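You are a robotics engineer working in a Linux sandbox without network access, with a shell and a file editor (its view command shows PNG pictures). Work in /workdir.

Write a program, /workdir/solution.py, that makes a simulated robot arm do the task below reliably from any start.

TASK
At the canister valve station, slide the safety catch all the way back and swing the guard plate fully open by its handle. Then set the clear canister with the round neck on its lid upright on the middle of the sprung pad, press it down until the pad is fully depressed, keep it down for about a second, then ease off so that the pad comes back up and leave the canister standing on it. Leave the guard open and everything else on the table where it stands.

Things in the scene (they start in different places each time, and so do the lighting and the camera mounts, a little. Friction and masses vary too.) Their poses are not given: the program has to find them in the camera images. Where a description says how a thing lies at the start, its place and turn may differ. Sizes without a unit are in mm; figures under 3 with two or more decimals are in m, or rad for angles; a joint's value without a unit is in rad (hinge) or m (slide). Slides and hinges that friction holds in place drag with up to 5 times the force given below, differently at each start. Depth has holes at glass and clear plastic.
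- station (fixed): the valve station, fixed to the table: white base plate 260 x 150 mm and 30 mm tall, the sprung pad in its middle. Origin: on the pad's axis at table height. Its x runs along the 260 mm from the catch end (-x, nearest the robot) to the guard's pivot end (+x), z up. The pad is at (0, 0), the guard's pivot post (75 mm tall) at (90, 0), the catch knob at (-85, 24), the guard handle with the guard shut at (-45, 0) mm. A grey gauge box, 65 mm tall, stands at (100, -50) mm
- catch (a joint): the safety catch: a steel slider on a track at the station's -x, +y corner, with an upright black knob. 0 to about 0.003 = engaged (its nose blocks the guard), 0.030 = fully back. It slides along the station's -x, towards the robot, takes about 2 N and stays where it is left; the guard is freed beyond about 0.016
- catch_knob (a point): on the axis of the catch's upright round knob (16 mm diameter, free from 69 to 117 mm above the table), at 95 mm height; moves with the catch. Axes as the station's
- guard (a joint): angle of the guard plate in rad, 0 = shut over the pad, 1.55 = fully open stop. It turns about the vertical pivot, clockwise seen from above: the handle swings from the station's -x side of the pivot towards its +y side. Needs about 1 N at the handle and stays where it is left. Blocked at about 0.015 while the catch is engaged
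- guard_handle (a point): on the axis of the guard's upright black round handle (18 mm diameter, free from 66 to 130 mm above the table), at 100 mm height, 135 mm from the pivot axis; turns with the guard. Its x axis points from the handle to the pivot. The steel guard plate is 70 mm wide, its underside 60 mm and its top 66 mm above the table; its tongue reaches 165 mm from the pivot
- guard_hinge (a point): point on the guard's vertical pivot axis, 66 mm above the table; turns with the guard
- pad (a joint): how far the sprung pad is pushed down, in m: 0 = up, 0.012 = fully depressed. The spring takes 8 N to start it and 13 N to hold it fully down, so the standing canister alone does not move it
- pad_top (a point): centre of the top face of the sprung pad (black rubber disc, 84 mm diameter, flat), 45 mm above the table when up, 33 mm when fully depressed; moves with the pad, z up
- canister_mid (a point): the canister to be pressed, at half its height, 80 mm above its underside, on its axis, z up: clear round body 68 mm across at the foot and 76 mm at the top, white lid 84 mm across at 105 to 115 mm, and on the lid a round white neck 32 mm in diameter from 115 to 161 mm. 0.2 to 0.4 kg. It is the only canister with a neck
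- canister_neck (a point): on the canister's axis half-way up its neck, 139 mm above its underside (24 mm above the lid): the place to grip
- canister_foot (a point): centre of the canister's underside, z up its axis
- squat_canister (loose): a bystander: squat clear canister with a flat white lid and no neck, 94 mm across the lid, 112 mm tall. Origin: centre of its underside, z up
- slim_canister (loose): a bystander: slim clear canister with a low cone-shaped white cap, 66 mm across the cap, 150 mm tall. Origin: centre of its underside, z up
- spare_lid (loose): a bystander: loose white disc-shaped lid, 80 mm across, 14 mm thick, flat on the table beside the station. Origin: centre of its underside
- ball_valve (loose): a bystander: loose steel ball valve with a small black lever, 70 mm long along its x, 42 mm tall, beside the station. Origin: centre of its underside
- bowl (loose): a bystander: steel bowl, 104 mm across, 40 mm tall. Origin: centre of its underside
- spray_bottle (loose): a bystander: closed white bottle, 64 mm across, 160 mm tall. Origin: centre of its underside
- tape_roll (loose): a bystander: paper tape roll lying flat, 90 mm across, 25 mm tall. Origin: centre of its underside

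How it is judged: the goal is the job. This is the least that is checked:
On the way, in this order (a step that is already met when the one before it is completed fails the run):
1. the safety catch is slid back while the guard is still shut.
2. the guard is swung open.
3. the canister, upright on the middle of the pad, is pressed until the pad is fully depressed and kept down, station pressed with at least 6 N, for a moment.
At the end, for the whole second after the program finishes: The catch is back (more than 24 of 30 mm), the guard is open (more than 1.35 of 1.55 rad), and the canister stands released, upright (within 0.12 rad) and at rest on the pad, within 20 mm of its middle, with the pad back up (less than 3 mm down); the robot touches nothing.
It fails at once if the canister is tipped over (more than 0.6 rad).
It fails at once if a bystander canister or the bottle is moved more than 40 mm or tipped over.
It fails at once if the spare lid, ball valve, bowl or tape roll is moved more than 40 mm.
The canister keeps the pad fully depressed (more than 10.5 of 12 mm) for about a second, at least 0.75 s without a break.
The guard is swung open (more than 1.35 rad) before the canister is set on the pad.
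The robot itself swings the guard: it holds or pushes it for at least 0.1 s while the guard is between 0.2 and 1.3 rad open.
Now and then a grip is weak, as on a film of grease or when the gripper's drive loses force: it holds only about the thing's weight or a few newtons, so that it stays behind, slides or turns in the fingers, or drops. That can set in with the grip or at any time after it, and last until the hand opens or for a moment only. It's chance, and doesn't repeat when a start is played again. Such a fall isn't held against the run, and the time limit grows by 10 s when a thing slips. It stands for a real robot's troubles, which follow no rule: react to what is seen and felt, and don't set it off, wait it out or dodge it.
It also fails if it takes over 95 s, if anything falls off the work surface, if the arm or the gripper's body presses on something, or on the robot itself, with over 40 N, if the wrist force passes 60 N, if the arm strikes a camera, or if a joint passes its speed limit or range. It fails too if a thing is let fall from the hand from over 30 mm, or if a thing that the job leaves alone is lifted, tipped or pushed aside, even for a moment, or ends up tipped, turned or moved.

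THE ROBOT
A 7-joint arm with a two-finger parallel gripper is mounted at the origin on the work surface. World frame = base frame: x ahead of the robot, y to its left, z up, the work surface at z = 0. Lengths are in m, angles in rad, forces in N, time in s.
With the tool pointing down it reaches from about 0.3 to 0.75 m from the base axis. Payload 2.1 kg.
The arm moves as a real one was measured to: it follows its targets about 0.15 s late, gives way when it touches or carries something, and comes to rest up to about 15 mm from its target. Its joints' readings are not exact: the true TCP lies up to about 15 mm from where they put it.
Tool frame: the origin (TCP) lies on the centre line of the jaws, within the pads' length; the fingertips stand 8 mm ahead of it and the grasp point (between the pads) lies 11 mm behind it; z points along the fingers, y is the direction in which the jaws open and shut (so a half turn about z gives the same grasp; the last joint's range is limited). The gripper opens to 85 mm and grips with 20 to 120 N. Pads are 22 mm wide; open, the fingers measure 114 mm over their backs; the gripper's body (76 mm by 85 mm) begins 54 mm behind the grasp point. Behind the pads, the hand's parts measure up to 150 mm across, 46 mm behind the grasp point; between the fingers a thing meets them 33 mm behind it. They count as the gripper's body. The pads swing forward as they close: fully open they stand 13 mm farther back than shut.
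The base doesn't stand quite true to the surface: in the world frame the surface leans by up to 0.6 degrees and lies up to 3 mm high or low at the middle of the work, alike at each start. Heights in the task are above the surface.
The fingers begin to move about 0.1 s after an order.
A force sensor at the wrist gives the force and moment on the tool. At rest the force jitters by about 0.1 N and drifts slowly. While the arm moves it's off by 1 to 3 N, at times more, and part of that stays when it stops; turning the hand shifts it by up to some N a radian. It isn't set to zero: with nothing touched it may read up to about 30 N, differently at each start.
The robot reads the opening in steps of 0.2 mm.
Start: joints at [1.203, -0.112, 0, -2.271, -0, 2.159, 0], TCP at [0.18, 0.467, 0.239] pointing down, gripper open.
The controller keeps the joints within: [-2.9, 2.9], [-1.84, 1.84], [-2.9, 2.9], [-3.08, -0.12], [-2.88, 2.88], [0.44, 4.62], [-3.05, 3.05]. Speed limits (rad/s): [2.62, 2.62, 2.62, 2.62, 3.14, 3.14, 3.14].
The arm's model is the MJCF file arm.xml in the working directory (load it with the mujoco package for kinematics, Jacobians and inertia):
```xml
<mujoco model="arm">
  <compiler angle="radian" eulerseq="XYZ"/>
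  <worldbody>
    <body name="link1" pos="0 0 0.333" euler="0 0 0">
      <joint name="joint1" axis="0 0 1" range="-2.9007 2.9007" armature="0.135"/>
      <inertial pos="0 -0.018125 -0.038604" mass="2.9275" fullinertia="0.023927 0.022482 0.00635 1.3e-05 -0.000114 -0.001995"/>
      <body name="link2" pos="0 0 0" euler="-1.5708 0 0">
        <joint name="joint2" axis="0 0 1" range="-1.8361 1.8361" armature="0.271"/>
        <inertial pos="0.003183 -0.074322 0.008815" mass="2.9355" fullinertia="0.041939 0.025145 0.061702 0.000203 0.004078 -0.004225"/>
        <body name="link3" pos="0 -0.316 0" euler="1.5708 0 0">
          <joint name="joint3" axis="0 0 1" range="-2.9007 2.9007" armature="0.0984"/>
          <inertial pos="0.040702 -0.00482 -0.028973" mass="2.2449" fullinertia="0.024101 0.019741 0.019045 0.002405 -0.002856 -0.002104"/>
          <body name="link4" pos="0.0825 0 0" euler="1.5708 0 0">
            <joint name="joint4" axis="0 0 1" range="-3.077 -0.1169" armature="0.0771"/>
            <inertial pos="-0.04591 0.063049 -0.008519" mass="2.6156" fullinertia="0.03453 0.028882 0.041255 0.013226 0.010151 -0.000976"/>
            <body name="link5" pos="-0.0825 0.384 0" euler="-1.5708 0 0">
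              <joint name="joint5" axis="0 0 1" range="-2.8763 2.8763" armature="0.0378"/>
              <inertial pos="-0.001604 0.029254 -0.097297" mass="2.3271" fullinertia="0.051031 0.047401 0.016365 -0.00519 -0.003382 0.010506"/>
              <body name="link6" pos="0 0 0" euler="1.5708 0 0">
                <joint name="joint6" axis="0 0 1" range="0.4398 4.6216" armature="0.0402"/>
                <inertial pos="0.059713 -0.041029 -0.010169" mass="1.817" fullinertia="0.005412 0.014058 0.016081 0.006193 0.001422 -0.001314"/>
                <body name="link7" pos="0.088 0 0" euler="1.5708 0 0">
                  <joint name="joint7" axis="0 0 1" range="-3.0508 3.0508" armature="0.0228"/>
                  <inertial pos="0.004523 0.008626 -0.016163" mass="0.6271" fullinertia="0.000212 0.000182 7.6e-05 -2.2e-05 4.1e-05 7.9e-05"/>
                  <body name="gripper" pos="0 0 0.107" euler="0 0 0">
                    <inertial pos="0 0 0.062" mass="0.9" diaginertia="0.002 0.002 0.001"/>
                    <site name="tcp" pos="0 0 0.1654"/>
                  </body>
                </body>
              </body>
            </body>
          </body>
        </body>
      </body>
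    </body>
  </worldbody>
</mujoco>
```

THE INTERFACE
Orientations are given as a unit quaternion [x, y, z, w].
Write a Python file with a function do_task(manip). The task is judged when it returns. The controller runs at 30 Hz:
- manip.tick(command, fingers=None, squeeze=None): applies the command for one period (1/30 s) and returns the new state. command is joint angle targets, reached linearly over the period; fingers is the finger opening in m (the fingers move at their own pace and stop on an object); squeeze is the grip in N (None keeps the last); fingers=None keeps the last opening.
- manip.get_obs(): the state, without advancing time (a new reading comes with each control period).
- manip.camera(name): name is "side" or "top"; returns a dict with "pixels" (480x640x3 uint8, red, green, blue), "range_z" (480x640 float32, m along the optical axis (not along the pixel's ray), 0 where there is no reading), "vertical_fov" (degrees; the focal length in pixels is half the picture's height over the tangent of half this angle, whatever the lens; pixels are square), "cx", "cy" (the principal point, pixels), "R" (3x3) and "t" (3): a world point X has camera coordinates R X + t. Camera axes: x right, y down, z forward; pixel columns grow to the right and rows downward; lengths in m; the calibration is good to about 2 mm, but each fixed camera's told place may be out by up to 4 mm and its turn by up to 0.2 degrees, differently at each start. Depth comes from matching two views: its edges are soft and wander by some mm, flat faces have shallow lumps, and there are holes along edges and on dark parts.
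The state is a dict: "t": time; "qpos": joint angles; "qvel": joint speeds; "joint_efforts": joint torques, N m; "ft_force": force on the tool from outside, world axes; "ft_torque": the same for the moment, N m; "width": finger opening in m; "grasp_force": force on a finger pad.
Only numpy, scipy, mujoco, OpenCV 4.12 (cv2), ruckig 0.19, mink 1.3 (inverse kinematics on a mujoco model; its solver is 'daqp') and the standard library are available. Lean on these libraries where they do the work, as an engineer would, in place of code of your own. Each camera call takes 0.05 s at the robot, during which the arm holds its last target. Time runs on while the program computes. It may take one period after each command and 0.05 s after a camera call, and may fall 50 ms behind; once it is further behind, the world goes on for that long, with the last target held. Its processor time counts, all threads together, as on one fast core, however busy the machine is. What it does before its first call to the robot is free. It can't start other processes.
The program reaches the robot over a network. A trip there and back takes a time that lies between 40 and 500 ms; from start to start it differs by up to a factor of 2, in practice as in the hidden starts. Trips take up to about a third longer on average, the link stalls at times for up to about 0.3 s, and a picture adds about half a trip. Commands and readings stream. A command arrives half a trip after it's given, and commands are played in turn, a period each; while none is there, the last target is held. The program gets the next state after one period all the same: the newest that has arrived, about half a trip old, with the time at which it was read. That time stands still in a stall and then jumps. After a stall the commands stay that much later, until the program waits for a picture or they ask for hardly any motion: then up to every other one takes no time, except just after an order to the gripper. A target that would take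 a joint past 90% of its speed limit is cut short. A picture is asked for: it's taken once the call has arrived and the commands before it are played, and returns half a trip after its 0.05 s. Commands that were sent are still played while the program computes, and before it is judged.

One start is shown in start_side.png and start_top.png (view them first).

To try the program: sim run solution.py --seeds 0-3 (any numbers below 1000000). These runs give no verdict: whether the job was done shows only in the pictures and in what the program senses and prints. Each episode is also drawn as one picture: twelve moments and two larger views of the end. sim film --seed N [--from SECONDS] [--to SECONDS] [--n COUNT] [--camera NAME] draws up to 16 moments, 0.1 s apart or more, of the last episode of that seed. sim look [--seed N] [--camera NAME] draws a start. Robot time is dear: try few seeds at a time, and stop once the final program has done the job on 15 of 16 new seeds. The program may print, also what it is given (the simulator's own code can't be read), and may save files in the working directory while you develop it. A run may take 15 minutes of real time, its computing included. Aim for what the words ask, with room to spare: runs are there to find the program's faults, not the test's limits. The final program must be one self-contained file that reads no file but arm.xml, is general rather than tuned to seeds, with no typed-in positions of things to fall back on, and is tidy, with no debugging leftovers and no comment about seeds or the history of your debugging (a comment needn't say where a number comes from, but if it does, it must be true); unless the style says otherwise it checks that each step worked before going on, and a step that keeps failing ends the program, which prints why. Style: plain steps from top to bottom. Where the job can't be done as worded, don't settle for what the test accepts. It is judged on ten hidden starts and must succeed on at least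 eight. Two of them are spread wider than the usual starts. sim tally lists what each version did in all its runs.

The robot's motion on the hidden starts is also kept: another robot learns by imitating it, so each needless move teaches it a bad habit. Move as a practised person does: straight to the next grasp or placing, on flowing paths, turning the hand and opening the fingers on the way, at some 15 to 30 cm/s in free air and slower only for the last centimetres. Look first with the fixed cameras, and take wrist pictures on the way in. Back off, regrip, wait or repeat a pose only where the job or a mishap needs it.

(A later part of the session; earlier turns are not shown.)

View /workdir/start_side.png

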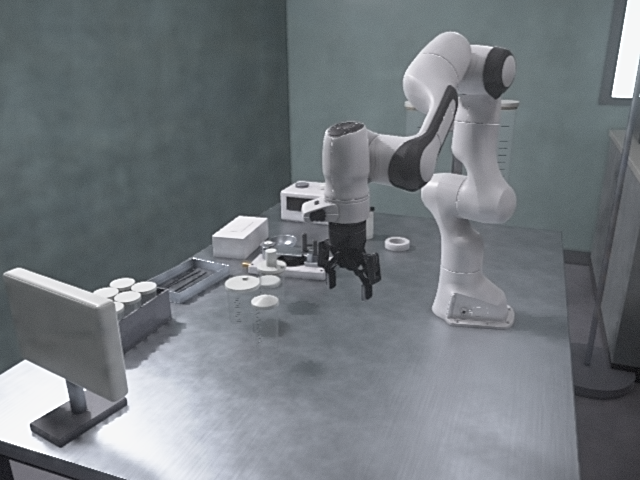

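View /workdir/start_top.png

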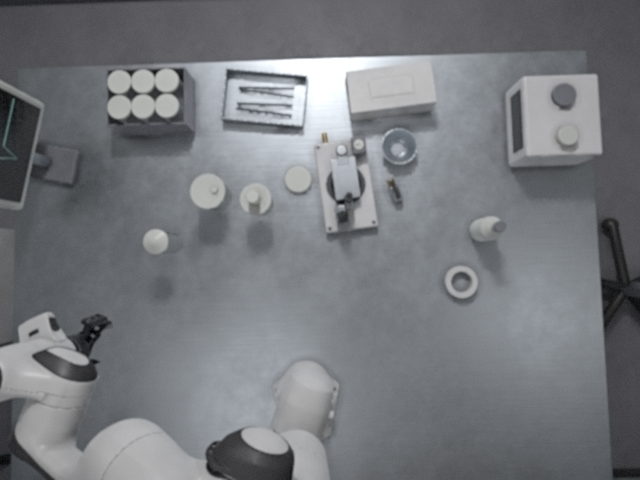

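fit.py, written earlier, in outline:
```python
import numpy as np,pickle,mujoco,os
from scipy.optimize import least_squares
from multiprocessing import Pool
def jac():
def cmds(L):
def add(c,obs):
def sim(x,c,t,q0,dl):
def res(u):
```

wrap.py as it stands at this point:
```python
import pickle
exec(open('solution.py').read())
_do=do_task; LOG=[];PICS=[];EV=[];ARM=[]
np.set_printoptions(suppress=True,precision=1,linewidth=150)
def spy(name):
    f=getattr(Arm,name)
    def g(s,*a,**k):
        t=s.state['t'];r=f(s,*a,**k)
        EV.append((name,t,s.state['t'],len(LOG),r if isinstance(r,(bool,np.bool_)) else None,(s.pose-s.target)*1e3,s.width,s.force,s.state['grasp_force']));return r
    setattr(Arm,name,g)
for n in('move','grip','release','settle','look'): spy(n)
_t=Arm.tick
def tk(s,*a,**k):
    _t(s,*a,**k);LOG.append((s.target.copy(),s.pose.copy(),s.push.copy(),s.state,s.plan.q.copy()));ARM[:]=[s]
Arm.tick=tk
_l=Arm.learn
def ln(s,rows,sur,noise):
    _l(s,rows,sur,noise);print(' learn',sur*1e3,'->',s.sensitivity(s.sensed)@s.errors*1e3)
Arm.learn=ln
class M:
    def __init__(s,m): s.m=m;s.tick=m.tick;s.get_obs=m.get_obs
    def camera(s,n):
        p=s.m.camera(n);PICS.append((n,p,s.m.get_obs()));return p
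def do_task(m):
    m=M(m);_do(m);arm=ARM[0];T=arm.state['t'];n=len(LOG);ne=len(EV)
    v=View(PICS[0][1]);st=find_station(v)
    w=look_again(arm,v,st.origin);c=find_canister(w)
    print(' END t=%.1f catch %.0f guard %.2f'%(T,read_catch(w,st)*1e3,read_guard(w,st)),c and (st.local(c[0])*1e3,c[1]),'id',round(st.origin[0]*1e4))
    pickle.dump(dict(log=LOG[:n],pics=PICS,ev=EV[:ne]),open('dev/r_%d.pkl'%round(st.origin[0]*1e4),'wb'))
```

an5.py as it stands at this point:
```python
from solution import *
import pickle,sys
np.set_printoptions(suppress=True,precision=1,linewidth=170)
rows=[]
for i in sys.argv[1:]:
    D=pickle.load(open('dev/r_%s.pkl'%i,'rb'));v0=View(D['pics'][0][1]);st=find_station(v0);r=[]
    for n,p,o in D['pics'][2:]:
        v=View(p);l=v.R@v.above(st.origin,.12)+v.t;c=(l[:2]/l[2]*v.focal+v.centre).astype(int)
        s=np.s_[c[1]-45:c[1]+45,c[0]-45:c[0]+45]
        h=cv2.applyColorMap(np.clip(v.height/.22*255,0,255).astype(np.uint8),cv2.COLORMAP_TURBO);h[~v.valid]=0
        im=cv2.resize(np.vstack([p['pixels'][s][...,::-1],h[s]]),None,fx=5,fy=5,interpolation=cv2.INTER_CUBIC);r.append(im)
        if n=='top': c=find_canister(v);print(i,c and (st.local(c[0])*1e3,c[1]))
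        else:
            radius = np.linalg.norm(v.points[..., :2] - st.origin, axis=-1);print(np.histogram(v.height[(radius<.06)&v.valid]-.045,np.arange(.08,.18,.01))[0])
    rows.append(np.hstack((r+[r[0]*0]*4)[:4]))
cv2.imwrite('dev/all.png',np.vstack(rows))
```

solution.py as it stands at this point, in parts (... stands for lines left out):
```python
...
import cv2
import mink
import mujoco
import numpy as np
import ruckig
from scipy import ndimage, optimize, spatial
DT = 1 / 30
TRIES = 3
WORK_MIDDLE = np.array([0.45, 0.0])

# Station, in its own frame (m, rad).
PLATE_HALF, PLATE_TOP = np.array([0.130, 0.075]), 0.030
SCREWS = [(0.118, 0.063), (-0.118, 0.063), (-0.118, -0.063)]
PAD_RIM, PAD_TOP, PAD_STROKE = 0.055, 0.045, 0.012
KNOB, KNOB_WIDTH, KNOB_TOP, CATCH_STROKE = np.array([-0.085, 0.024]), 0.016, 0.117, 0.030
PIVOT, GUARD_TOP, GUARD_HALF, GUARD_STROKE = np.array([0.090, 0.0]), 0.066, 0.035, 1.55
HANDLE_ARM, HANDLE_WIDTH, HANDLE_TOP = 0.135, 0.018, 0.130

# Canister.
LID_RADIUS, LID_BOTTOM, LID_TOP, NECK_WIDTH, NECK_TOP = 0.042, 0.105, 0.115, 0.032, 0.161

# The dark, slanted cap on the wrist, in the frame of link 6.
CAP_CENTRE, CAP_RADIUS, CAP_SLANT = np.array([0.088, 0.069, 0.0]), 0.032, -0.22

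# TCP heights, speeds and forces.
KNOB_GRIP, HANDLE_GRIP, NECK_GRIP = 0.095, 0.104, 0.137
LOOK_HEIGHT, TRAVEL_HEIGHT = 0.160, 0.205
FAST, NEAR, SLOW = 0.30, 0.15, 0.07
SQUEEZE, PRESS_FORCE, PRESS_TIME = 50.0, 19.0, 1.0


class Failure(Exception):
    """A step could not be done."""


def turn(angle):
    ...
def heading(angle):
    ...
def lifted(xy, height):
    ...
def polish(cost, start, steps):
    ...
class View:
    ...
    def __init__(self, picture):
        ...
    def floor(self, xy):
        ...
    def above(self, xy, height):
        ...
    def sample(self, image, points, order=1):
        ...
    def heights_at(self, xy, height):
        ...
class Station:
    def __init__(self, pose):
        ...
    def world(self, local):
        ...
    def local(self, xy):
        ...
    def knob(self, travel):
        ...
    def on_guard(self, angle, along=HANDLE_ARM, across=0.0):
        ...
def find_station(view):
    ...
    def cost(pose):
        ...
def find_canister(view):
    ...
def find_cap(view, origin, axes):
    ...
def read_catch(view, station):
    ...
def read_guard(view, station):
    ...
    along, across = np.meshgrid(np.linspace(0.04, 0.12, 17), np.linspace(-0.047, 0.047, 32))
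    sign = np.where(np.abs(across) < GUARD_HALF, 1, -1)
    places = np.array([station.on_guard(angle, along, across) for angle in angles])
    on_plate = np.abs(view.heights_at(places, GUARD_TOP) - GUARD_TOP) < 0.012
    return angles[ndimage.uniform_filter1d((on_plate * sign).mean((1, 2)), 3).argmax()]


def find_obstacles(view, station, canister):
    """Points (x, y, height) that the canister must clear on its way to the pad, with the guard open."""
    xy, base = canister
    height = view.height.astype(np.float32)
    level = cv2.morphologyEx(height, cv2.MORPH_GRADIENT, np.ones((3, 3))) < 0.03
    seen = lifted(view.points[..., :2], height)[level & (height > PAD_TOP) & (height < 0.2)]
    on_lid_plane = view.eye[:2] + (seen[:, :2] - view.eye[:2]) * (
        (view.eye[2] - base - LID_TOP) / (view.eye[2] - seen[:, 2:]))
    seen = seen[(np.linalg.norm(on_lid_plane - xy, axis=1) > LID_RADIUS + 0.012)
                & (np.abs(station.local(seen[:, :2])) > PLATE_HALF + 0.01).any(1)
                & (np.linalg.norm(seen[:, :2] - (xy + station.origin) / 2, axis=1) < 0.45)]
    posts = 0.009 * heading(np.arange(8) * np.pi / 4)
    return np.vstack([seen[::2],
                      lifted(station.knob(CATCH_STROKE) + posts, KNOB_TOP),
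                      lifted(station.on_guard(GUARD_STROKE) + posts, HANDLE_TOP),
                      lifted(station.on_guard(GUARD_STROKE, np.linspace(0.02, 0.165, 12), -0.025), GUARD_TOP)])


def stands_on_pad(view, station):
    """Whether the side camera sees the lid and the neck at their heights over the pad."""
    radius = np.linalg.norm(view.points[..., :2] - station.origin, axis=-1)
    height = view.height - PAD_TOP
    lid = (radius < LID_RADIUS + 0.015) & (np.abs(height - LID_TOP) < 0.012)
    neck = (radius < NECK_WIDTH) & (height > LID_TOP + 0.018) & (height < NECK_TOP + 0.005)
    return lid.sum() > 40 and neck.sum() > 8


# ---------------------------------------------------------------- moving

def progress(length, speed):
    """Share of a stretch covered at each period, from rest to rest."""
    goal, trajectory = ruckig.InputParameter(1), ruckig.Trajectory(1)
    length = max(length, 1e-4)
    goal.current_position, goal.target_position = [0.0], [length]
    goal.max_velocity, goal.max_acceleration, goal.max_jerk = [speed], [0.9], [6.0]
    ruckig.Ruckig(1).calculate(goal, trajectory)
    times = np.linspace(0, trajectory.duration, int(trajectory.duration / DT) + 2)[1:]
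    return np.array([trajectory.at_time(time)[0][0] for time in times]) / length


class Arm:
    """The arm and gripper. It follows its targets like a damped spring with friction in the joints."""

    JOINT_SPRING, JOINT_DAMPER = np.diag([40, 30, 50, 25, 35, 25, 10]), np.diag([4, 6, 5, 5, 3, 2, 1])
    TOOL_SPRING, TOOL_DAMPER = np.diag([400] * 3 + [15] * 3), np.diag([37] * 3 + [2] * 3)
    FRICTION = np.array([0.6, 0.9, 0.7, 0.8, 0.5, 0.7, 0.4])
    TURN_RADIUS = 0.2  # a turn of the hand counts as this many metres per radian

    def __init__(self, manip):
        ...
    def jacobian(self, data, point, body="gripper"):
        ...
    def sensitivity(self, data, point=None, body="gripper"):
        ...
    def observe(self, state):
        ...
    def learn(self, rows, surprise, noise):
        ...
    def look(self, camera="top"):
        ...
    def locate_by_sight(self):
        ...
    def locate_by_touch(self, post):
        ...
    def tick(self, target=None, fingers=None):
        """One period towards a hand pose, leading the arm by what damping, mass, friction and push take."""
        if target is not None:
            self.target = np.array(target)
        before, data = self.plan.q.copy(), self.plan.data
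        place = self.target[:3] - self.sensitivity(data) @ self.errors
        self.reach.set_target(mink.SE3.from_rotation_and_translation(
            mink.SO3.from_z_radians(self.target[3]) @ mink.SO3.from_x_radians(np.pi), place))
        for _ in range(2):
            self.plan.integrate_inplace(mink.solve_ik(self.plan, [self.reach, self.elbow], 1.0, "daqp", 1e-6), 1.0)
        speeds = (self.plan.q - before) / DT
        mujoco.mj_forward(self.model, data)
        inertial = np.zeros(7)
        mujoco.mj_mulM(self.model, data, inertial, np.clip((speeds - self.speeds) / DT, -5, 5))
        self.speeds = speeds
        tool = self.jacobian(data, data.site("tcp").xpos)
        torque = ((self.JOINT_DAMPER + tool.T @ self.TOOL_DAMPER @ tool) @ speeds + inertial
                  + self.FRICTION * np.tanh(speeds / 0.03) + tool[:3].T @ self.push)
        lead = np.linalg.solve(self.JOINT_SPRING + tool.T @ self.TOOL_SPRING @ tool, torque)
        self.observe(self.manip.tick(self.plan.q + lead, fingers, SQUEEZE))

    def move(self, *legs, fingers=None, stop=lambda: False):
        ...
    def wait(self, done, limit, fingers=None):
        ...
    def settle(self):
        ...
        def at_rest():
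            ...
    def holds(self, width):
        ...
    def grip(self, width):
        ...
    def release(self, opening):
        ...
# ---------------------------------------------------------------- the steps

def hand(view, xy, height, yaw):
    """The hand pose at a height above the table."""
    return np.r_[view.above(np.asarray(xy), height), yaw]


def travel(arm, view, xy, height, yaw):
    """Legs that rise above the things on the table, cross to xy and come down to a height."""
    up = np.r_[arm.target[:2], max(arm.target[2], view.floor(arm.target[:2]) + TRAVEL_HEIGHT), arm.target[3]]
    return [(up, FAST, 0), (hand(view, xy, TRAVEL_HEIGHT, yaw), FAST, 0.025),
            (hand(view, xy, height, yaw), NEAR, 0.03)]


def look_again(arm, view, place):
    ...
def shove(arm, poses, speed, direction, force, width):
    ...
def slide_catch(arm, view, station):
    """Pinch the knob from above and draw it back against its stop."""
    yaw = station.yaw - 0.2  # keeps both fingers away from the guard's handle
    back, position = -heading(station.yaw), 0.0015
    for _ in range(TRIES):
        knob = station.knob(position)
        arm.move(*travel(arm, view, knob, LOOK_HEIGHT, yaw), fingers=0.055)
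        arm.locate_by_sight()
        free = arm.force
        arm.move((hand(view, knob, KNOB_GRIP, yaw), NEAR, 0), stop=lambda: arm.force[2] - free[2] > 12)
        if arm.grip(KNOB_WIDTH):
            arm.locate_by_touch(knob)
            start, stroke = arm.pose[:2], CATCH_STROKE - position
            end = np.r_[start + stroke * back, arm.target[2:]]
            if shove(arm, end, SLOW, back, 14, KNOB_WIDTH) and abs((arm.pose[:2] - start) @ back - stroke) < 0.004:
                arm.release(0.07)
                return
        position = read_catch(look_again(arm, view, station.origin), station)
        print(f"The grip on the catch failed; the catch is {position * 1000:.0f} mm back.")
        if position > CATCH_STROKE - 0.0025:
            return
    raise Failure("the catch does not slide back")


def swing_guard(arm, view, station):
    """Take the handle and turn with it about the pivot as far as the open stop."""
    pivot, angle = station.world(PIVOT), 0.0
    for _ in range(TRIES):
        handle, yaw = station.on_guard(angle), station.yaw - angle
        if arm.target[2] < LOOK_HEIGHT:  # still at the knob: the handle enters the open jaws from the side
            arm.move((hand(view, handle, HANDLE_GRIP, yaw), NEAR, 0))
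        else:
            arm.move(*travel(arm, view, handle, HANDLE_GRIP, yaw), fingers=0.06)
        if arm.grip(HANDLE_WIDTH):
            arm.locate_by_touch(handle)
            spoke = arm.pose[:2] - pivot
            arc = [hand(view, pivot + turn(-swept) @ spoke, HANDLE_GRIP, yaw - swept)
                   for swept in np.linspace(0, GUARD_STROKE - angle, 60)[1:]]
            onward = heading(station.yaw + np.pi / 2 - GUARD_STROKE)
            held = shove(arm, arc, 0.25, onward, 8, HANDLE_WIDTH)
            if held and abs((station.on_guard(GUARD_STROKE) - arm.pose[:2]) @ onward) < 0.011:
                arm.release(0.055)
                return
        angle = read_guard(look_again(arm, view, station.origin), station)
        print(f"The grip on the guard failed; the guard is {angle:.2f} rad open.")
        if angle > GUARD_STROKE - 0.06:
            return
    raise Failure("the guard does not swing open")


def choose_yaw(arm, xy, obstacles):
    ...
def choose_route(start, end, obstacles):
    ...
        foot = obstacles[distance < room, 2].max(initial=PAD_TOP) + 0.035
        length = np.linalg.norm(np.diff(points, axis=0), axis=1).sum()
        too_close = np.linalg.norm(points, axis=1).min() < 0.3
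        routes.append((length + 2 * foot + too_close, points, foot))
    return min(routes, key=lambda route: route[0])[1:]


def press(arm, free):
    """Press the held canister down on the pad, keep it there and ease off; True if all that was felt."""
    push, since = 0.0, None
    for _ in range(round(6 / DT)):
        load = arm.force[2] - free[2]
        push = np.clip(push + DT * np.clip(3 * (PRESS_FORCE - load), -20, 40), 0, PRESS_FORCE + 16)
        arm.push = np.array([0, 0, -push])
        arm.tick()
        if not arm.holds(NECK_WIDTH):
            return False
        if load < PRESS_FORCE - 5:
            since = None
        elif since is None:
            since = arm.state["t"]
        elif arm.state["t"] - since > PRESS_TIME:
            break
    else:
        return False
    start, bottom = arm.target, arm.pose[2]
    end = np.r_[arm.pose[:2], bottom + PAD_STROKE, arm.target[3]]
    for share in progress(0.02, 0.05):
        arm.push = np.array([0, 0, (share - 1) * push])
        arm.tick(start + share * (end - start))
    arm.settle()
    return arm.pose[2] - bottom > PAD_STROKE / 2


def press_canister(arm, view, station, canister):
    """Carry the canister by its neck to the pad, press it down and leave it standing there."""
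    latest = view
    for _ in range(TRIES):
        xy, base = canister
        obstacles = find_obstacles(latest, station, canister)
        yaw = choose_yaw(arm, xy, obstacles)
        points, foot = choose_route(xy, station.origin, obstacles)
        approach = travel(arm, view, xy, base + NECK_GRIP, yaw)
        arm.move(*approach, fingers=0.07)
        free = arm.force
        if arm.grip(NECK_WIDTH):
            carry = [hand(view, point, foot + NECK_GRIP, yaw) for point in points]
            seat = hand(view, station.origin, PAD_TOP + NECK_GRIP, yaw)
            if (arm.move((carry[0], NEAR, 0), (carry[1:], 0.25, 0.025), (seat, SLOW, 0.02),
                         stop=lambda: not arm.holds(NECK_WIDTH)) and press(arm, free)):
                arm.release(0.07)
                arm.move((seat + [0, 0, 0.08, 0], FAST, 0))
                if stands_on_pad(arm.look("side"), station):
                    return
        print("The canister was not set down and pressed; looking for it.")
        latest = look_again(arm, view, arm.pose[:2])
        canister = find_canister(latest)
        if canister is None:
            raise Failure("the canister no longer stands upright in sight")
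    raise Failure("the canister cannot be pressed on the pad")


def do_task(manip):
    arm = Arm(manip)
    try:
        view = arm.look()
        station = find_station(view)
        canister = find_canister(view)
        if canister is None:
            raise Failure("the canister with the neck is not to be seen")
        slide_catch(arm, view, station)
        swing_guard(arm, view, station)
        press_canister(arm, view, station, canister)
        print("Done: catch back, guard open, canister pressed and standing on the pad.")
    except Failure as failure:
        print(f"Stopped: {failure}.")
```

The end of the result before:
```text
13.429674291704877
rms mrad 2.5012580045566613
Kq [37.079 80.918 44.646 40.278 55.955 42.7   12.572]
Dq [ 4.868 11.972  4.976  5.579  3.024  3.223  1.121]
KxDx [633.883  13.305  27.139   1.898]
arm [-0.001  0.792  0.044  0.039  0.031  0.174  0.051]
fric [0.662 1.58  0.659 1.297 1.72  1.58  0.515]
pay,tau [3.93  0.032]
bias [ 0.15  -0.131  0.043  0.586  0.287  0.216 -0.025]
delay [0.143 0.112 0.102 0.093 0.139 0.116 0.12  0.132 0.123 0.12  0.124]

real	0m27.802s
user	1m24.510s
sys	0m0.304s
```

```bash
cd /workdir; cat > ff.py <<'E'
import fit,numpy as np,pickle,mujoco
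from fit import *
x=np.load('dev/dyn.npy')
m2=mujoco.MjModel.from_xml_path('arm.xml');d2=mujoco.MjData(m2)
def kin(q):
    d2.qpos[:]=q;mujoco.mj_forward(m2,d2);J=np.zeros((6,7));mujoco.mj_jacSite(m2,d2,J[:3],J[3:],0);return J
def cm(Q,P):
    out=[];pv=np.zeros(7);pq=Q[0]
    for q in Q:
        v=(q-pq)*30;J=kin(q);r=np.zeros(7);a=np.clip((v-pv)*30,-5,5);mujoco.mj_mulM(m2,d2,r,a)
        tau=(np.diag(P['D'])+J.T@np.diag(np.repeat(P['dx'],3))@J)@v+r*P['mi']+np.array(P['f'])*np.tanh(v/P['v0'])+J[2]*P['w']+P['b']
        out.append(q+np.linalg.solve(np.diag(P['K'])+J.T@np.diag(np.repeat(P['kx'],3))@J,tau));pq=q;pv=v
    return np.array(out)
old=dict(K=Kq,D=Dq,kx=[400,15],dx=[37,2],f=[0.6, 0.9, 0.7, 0.8, 0.5, 0.7, 0.4],v0=.03,mi=1,w=0,b=0)
new=dict(K=[37,80,45,40,55,43,12.5],D=[4.9,12,5,5.6,3,3.2,1.1],kx=[630,13],dx=[27,1.9],f=[.65,1.5,.65,1.3,1.2,1.5,.5],v0=.03,mi=1,w=2.5,b=0)
for name,P in dict(old=old,new=new,v1=dict(new,v0=.01),w4=dict(new,w=4,b=-x[34:41],v0=.015),f8=dict(new,v0=.015,f=np.array(new['f'])*.8)).items():
  print(name)
  for f,rs in(('5040',[(0,86),(94,117),(172,197),(289,356),(370,456),(541,565)]),('5395',[(0,80),(284,366),(558,707)])):
    L=pickle.load(open('dev/r_%s.pkl'%f,'rb'))['log']
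    for a,b in rs:
        Q=np.array([l[4] for l in L[a:b]]);Q=np.vstack([Q,[Q[-1]]*15]);t=np.arange(len(Q))/30
        S=sim(x,cm(Q,P),t+.032,Q[0],0);E=np.array([kin(q)@(s-q) for q,s in zip(Q,S)])*1e3
        print('  max',abs(E[:,:3]).max(0).round(1),'late',abs(E[-15:,:3]).max(0).round(1),'end',E[-1].round(1))
E
python ff.py
```

```text
old
  max [ 6.9 16.9 10. ] late [0.5 1.4 4.8] end [-0.4  1.3 -4.4  2.3  3.8  4.1]
  max [ 3.2  1.8 11.7] late [1.9 1.3 3.6] end [ 1.8  1.3 -3.2  1.3  5.2 -0.6]
  max [8.7 4.8 5.5] late [3.6 1.3 5.5] end [ 3.2 -1.1 -5.5  1.2  3.5  1. ]
  max [ 5.9 17.8 13.8] late [0.4 0.5 3.8] end [ 0.4 -0.4 -3.7 -0.6  5.5  2.3]
  max [ 6.5 14.8  7.9] late [0.5 1.8 4.5] end [-0.4  1.7 -4.5  2.6  8.3  1.6]
  max [4.3 1.3 8.4] late [0.9 1.3 3.6] end [ 0.9  1.3 -3.6  1.1  3.3 -0.1]
  max [ 7.3 16.3 10.3] late [0.6 0.9 4.9] end [-0.4  0.9 -4.4  1.3  3.9 10. ]
  max [10.7 15.6 12.1] late [0.4 0.2 4.1] end [ 0.4 -0.2 -3.9 -2.6  4.7  2.5]
  max [ 6.4 14.6  8.1] late [0.7 1.3 4.9] end [-0.7  1.3 -4.8  0.5  8.4  1.4]
new
  max [2.5 1.5 3. ] late [1.4 0.8 2.8] end [ 1.4  0.8 -2.8  0.7  0.8  1. ]
  max [1.8 1.6 3.8] late [1.8 1.5 3.5] end [ 1.8  1.5 -3.4  0.4  1.3 -0.1]
  max [1.8 1.2 2.6] late [1.6 0.1 2.6] end [ 1.6  0.1 -2.6  1.1  3.3  4.6]
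  max [2.3 3.2 4.4] late [1.6 0.  2.7] end [ 1.6  0.  -2.7  0.1  0.6 -0.6]
  max [1.8 2.2 3.8] late [1.1 0.7 1.6] end [ 1.1  0.7 -1.6  0.8  1.2  2.7]
  max [2.4 1.6 3.6] late [0.1 1.6 0.5] end [ 0.1  1.5  0.5  0.5  1.2 -0.1]
  max [2.7 1.5 3. ] late [1.2 0.9 2.9] end [ 1.2  0.9 -2.9  0.5  0.8  4.3]
  max [2.3 3.5 4.4] late [1.4 0.7 2.9] end [ 1.3  0.7 -2.9 -0.1  0.6 -0.9]
  max [2.4 1.7 3.8] late [0.9 0.7 1.8] end [ 0.9  0.7 -1.8  0.7  1.4  2.2]
v1
  max [2.6 1.4 3. ] late [1.4 0.8 2.9] end [ 1.4  0.8 -2.9  0.6  0.6 -0.1]
  max [1.6 1.  3.8] late [1.6 0.8 3.7] end [ 1.6  0.8 -3.6  0.4  1.3 -1.6]
  max [1.7 0.9 2.6] late [1.5 0.  2.6] end [ 1.5 -0.  -2.6  1.3  3.9  4.8]
  max [2.4 3.2 4.2] late [1.6 0.1 2.9] end [ 1.6  0.1 -2.9  0.2  0.3 -0.9]
  max [1.8 2.2 3.4] late [1.1 0.7 1.9] end [ 1.1  0.7 -1.8  0.7  0.7  3. ]
  max [2.4 1.4 3.3] late [0.  1.3 0.6] end [-0.   1.3  0.6  0.5  1.2 -0.4]
  max [2.7 1.4 3.1] late [1.2 1.  3. ] end [ 1.2  1.  -3.   0.4  0.6  1.9]
  max [2.4 3.5 4.3] late [1.3 0.8 3. ] end [ 1.3  0.8 -3.   0.1  0.4 -1.2]
  max [2.4 1.5 3.5] late [0.9 0.7 2. ] end [ 0.9  0.7 -2.   0.7  0.9  2.5]
w4
  max [2.6 1.7 2.1] late [0.8 0.6 2. ] end [ 0.8  0.5 -2.   0.  -0.1 -0.9]
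  max [1.  1.1 2.8] late [1.  0.8 2.7] end [ 1.   0.8 -2.6  0.1  0.5 -1.7]
  max [1.1 0.8 1.8] late [0.9 0.2 1.6] end [ 0.9 -0.2 -1.5  0.9  3.1  3.6]
  max [1.7 2.9 3.6] late [1.  0.5 1.5] end [ 1.  -0.4 -1.5  0.1 -0.2 -1.7]
  max [1.2 2.6 2.4] late [0.4 0.6 0.7] end [ 0.4  0.6 -0.6  0.1  0.1  2. ]
  max [1.8 1.4 2.9] late [0.7 1.4 1.6] end [-0.7  1.3  1.6 -0.   0.2 -0.6]
  max [2.6 1.8 2.1] late [0.6 0.6 2. ] end [ 0.6  0.6 -2.   0.  -0.3  2. ]
  max [1.7 3.  3.7] late [1.1 0.  1.6] end [ 1.   0.  -1.6  0.2 -0.2 -2. ]
  max [2.  1.9 2.5] late [0.2 0.4 0.8] end [ 0.2  0.4 -0.8  0.   0.2  1.8]
f8
  max [2.5 1.8 2.6] late [1.3 1.  1.9] end [ 1.3  1.  -1.9  1.2  3.4  4. ]
  max [1.6 1.4 2.9] late [1.6 1.4 2.9] end [ 1.6  1.3 -2.8  1.1  4.3 -0.5]
  max [1.5 1.4 2.5] late [1.3 0.5 2.5] end [ 1.3  0.5 -2.5 -0.  -0.6  1.4]
  max [2.7 2.8 5.1] late [1.5 0.3 2.1] end [ 1.5 -0.3 -2.1 -0.6  3.2  2.6]
  max [2.1 2.  4.3] late [1.  1.2 1. ] end [ 1.   1.1 -0.9  1.4  3.6 -0.4]
  max [2.8 1.5 4.4] late [0.5 1.5 0.4] end [ 0.5  1.4 -0.4 -0.2 -1.2 -0. ]
  max [2.6 1.8 2.5] late [1.  1.3 2. ] end [ 1.   1.2 -2.   0.5  3.5  2.2]
  max [2.7 3.2 5.2] late [1.5 0.4 2.3] end [ 1.4  0.4 -2.3 -2.1  2.6  2.3]
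  max [2.2 2.3 4.4] late [0.7 1.1 1.1] end [ 0.7  1.  -1.   0.7  3.8 -0.7]
```

```bash
cd /workdir; python - <<'E'
import pickle,numpy as np
np.set_printoptions(suppress=True,precision=1,linewidth=170)
for f,a,b in(('5395',378,403),('5040',686,720)):
    L=pickle.load(open('dev/r_%s.pkl'%f,'rb'))['log']
    for l in L[a:b]: print(round(l[3]['t'],2),round(l[0][2]*1e3),round(l[1][2]*1e3),round(l[3]['width']*1e3,1),round(l[3]['grasp_force'],1),l[3]['ft_force'])
E
python - <<'E'
s=open('/workdir/solution.py').read()
def rep(a,b):
    global s
    assert s.count(a)==1,a
    s=s.replace(a,b)
rep("""np.diag([40, 30, 50, 25, 35, 25, 10]), np.diag([4, 6, 5, 5, 3, 2, 1])""","""np.diag([37, 80, 45, 40, 55, 43, 12.5]), np.diag([4.9, 12, 5, 5.6, 3, 3.2, 1.1])""")
rep("np.diag([400] * 3 + [15] * 3), np.diag([37] * 3 + [2] * 3)","np.diag([630] * 3 + [13] * 3), np.diag([27] * 3 + [1.9] * 3)")
rep("""    FRICTION = np.array([0.6, 0.9, 0.7, 0.8, 0.5, 0.7, 0.4])
""","""    FRICTION = np.array([0.6, 1.35, 0.6, 1.15, 1.0, 1.35, 0.45])
    SAG = np.array([0, 0, 3.5])  # force that makes up for the arm's sagging
""")
rep("np.tanh(speeds / 0.03) + tool[:3].T @ self.push)","np.tanh(speeds / 0.02) + tool[:3].T @ (self.push + self.SAG))")
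rep("np.array([0.088, 0.069, 0.0])","np.array([0.094, 0.068, 0.0])")
a=s.index("def stands_on_pad");b=s.index("# ---------------------------------------------------------------- moving")
s=s[:a]+'''def stands_on_pad(view, station):
    """Whether the side camera sees the canister's lid at its height over the pad."""
    near = np.linalg.norm(view.points[..., :2] - station.origin, axis=-1) < LID_RADIUS + 0.02
    return np.count_nonzero(near & (np.abs(view.height - PAD_TOP - LID_TOP) < 0.015)) > 30


'''+s[b:]
a=s.index("def find_obstacles");b=s.index("def stands_on_pad")
a=s.index("def travel(");b=s.index("def shove")
s=s[:a]+'''def travel(arm, view, xy, height, yaw, crossing=TRAVEL_HEIGHT):
    """Legs that rise above the things on the table, cross to xy and come down to a height."""
    up = np.r_[arm.target[:2], max(arm.target[2], view.floor(arm.target[:2]) + crossing), arm.target[3]]
    return [(up, FAST, 0), (hand(view, xy, crossing, yaw), FAST, 0.03), (hand(view, xy, height, yaw), NEAR, 0.03)]


def look_again(arm, view, place):
    """After a mishap: let go, swing the arm out of the top camera's sight of a place, and look."""
    arm.release(0.07)
    bearing = np.arctan2(place[1], place[0])
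    bearing += 0.65 if bearing < 0.15 else -0.8
    crossing = TRAVEL_HEIGHT + PAD_TOP
    arm.move(*travel(arm, view, 0.42 * heading(bearing), crossing, arm.target[3], crossing)[:2])
    return arm.look()


'''+s[b:]
rep("fingers=0.055)\n        arm.locate_by_sight","fingers=0.05)\n        arm.locate_by_sight")
rep("""            if shove(arm, end, SLOW, back, 14, KNOB_WIDTH) and abs((arm.pose[:2] - start) @ back - stroke) < 0.004:
                arm.release(0.07)
""","""            held = shove(arm, end, SLOW, back, 17, KNOB_WIDTH)
            if held and (free - arm.force)[:2] @ back > 11 and (arm.pose[:2] - start) @ back > stroke - 0.003:
                arm.release(0.065)
""")
rep("onward, 8, HANDLE_WIDTH","onward, 10, HANDLE_WIDTH")
rep("""                arm.release(0.055)
""","""                arm.locate_by_touch(station.on_guard(GUARD_STROKE))
                arm.release(0.05)
""")
a=s.index("def press(");b=s.index("def do_task")
s=s[:a]+'''def press(arm, free):
    """Press the held canister down on the pad, keep it there and ease off; True if all that was felt."""
    push, since = 0.0, None
    for _ in range(round(6 / DT)):
        load = arm.force[2] - free[2]
        push = np.clip(push + DT * np.clip(2 * (PRESS_FORCE - load), -20, 35), -10, PRESS_FORCE + 20)
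        arm.push = np.array([0, 0, -push])
        arm.tick()
        if not arm.holds(NECK_WIDTH):
            return False
        if load < PAD_FORCE + 1:
            since = None
        elif since is None:
            since = arm.state["t"]
        elif arm.state["t"] - since > PRESS_TIME:
            break
    else:
        return False
    start, bottom = arm.target, arm.pose[2]
    end = np.r_[arm.pose[:2], bottom + PAD_STROKE, arm.target[3]]
    for share in progress(0.02, 0.05):
        arm.push = np.array([0, 0, (share - 1) * push])
        arm.tick(start + share * (end - start))
    arm.settle()
    return arm.pose[2] - bottom > PAD_STROKE / 2


def press_canister(arm, view, station, canister):
    """Carry the canister by its neck to the pad, press it down and leave it standing there."""
    obstacles = find_obstacles(view, station, canister[0])
    for _ in range(TRIES + 1):
        xy, base = canister
        yaw = choose_yaw(arm, xy, obstacles)
        points, foot = choose_route(xy, station.origin, obstacles)
        arm.move(*travel(arm, view, xy, base + NECK_GRIP, yaw, base + TRAVEL_HEIGHT), fingers=0.065)
        free, pressed = arm.force, False
        if arm.grip(NECK_WIDTH):
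            carry = [hand(view, point, foot + NECK_GRIP, yaw) for point in points]
            over, seat = (hand(view, station.origin, PAD_TOP + NECK_GRIP + gap, yaw) for gap in (0.02, -0.008))
            arm.move((carry[0], 0.2, 0), (carry[1:], FAST, 0.025), (over, NEAR, 0.02), (seat, 0.05, 0.004),
                     stop=lambda: not arm.holds(NECK_WIDTH) or (arm.target[2] < over[2] and arm.pose[2] > seat[2] and np.linalg.norm(arm.pose[:2] - seat[:2]) < 0.01 and arm.force[2] - free[2] > PAD_FORCE))
            pressed = arm.holds(NECK_WIDTH) and press(arm, free)
        if pressed:
            arm.release(0.065)
            arm.move((hand(view, station.origin, PAD_TOP + TRAVEL_HEIGHT, yaw), FAST, 0))
            if stands_on_pad(arm.look("side"), station):
                return
        print("The canister is not where it should be; looking for it.")
        canister = find_canister(look_again(arm, view, arm.pose[:2]))
        if canister is None:
            raise Failure("the canister no longer stands upright in sight")
        if pressed and np.linalg.norm(canister[0] - station.origin) < 0.012:
            return
    raise Failure("the canister cannot be pressed on the pad")


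'''+s[b:]
rep("def find_obstacles(view, station, canister):","def find_obstacles(view, station, xy):")
rep('''that the canister must clear on its way to the pad, with the guard open."""
    xy, base = canister
''','''that the canister at xy must clear on its way to the pad, with the guard open."""
''')
rep("view.eye[2] - base - LID_TOP","view.eye[2] - LID_TOP")
rep("PAD_RIM, PAD_TOP, PAD_STROKE = 0.055, 0.045, 0.012","PAD_RIM, PAD_TOP, PAD_STROKE, PAD_FORCE = 0.055, 0.045, 0.012, 13.0")
rep("50.0, 19.0, 1.0","50.0, 21.0, 0.8")
open('/workdir/solution.py','w').write(s)
E
sim run wrap.py --seeds 2-5
```

```text
13.13 135 132 34.3 0.3 [-4.3 -6.8 -5.3]
13.17 135 132 31.1 48.9 [-3.3 -5.2 -4.5]
13.19 135 133 31.1 49.7 [-3.6 -5.6 -6.9]
13.23 135 133 31.1 51.2 [-6.8 -8.1  0.3]
13.26 136 133 31.1 49.8 [-5.4 -6.8 -6.1]
13.29 137 133 31.1 50.0 [-5.6 -7.  -4.8]
13.33 139 133 30.9 48.9 [-2.3 -6.3 -3. ]
13.36 143 133 30.9 48.1 [-5.5 -7.8 -5.8]
13.4 147 133 31.1 38.6 [-4.8 -6.8 -7.9]
13.43 151 133 31.5 21.3 [-5.6 -7.3 -8.5]
13.47 156 134 31.5 18.6 [-6.1 -7.8 -9. ]
13.5 161 137 31.5 18.0 [-6.3 -7.3 -9.6]
13.53 166 141 31.5 16.7 [-6.  -7.3 -9.9]
13.57 171 146 31.5 14.1 [-5.7 -7.7 -7.7]
13.6 176 153 31.5 11.5 [-5.7 -8.  -7.8]
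13.62 181 158 31.5 9.4 [-5.1 -7.4 -6.6]
13.66 186 165 31.5 6.9 [-4.5 -7.2 -5.5]
13.7 191 173 30.6 11.4 [-5.7 -7.6 -7. ]
13.73 196 179 26.2 0.0 [-5.3 -7.  -5.3]
13.77 200 184 20.8 0.0 [-4.5 -7.5 -5.6]
13.8 203 189 15.5 0.0 [-5.  -8.3 -5.8]
13.83 205 194 10.1 0.0 [-4.8 -7.5 -6.5]
13.88 206 199 3.4 0.0 [-4.8 -7.5 -5.8]
13.9 204 202 0.6 0.0 [-5.  -7.3 -5.1]
13.93 203 206 0.0 0.0 [-5.3 -6.8 -3.2]
23.75 183 181 32.1 40.7 [ 10.   -0.9 -20.3]
23.79 183 182 31.2 48.8 [  6.4  -0.8 -25.6]
23.81 183 181 31.2 50.1 [  6.4  -0.9 -21.1]
23.81 184 181 31.2 50.1 [  6.4  -0.9 -21.1]
23.89 185 181 31.2 49.6 [  6.2  -0.9 -21.9]
23.93 187 181 31.2 49.6 [  6.4  -0.9 -21.4]
23.96 190 182 31.1 46.3 [  6.4  -0.6 -18.7]
23.98 193 182 31.1 46.3 [  5.   -0.6 -19.3]
24.02 197 182 31.5 20.5 [  5.5  -0.3 -22.8]
24.06 201 182 31.7 13.0 [  5.6  -0.7 -22.7]
24.06 204 182 31.7 13.0 [  5.6  -0.7 -22.7]
24.06 207 182 31.7 13.0 [  5.6  -0.7 -22.7]
24.06 209 182 31.7 13.0 [  5.6  -0.7 -22.7]
24.06 210 182 31.7 13.0 [  5.6  -0.7 -22.7]
24.06 210 182 31.7 13.0 [  5.6  -0.7 -22.7]
24.06 209 182 31.7 13.0 [  5.6  -0.7 -22.7]
24.06 207 182 31.7 13.0 [  5.6  -0.7 -22.7]
24.32 205 196 31.7 8.9 [  4.3  -0.7 -23.4]
24.34 203 200 31.7 7.9 [  4.7  -1.1 -22.4]
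24.38 201 207 30.4 41.4 [  4.5  -0.6 -25.5]
24.43 198 211 30.3 50.8 [  5.4  -1.  -23.5]
24.46 196 214 30.3 50.8 [  4.3  -0.3 -23.8]
24.49 194 215 30.3 50.8 [  4.5   0.4 -23.5]
24.5 192 215 30.3 50.9 [  3.9   0.3 -23.1]
24.5 189 215 30.3 50.9 [  3.9   0.3 -23.1]
24.58 187 207 30.3 50.9 [  5.1  -0.3 -23.1]
24.62 185 202 30.3 53.9 [ 3.2  0.8 -5.8]
24.65 184 200 30.3 52.2 [  1.    1.1 -14.5]
24.69 183 197 30.3 52.3 [  0.9   1.8 -14.4]
24.73 183 194 30.3 57.3 [-8.1  4.9 23.9]
24.75 183 195 30.3 52.4 [  0.2   1.4 -13.5]
24.79 183 195 30.3 52.2 [  2.2   0.8 -13.2]
24.82 183 194 30.3 52.4 [  3.1   1.3 -12.7]
24.85 183 194 30.3 53.1 [ 1.8  1.4 -4.8]
seed 2: ran (35.63 s, 0.45 s of it while the program computed)
  peaks (forces smoothed over 0.04 s; joint_speed as a share of its limit): {'wrist_N': 22.77, 'joint_speed': 0.49}
  printed:
     learn [-1.2  4.3 -0.4] -> [-0.9  3.6 -0.2]
     learn [0.6] -> [-0.8  3.9 -0.1]
    The grip on the catch failed; the catch is 23 mm back.
     learn [-0.1  0.6  0.7] -> [-0.8  3.9  0.1]
     learn [1.9] -> [-0.7  4.3  0.1]
    The grip on the catch failed; the catch is 30 mm back.
     learn [-0.] -> [-0.5  4.6  0.2]
     learn [-1.3] -> [-1.6  5.4 -0. ]
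    Done: catch back, guard open, canister pressed and standing on the pad.
     END t=32.0 catch 30 guard 1.53 (array([-6.3,  9.7]), 0.045) id 4879
seed 3: ran (29.25 s, 0.44 s of it while the program computed)
  peaks (forces smoothed over 0.04 s; joint_speed as a share of its limit): {'wrist_N': 21.84, 'joint_speed': 0.52}
  printed:
     learn [-5.5  1.9  1.9] -> [-3.7  1.2  1.3]
     learn [0.1] -> [-3.6  1.2  1.4]
    The grip on the catch failed; the catch is 30 mm back.
     learn [-0.6] -> [-3.4  1.   1.6]
     learn [-4.5] -> [-5.7  0.9  0.7]
    Done: catch back, guard open, canister pressed and standing on the pad.
     END t=25.7 catch 30 guard 1.50 (array([-6.4, 13.1]), 0.045) id 5194
seed 4: ran (26.99 s, 0.46 s of it while the program computed)
  peaks (forces smoothed over 0.04 s; joint_speed as a share of its limit): {'wrist_N': 19.18, 'joint_speed': 0.51}
  printed:
     learn [-8.9  1.5 -1.6] -> [-7.4  1.2 -0.8]
     learn [-0.2] -> [-7.5  1.2 -0.6]
    The grip on the catch failed; the catch is 30 mm back.
     learn [-0.8] -> [-7.4  0.9 -0.5]
     learn [-4.5] -> [-9.3  0.9 -1.7]
    Done: catch back, guard open, canister pressed and standing on the pad.
     END t=23.4 catch 30 guard 1.55 (array([-7.4,  7.6]), 0.045) id 5452
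seed 5: ran (27.89 s, 0.45 s of it while the program computed)
  peaks (forces smoothed over 0.04 s; joint_speed as a share of its limit): {'wrist_N': 20.85, 'joint_speed': 0.51}
  printed:
     learn [-7.3  2.7 -1.5] -> [-6.   2.3 -0.7]
     learn [0.4] -> [-6.   2.5 -0.6]
    The grip on the catch failed; the catch is 29 mm back.
     learn [-0.8] -> [-5.8  2.3 -0.5]
     learn [-3.2] -> [-7.4  2.4 -1.3]
    Done: catch back, guard open, canister pressed and standing on the pad.
     END t=24.1 catch 29 guard 1.54 (array([-6.6,  9.6]), 0.045) id 5734
seed 2 drawn, picture: /workdir/pics/film_26_2.png
seed 3 drawn, picture: /workdir/pics/film_26_3.png
seed 4 drawn, picture: /workdir/pics/film_26_4.png
seed 5 drawn, picture: /workdir/pics/film_26_5.png
4 run
```

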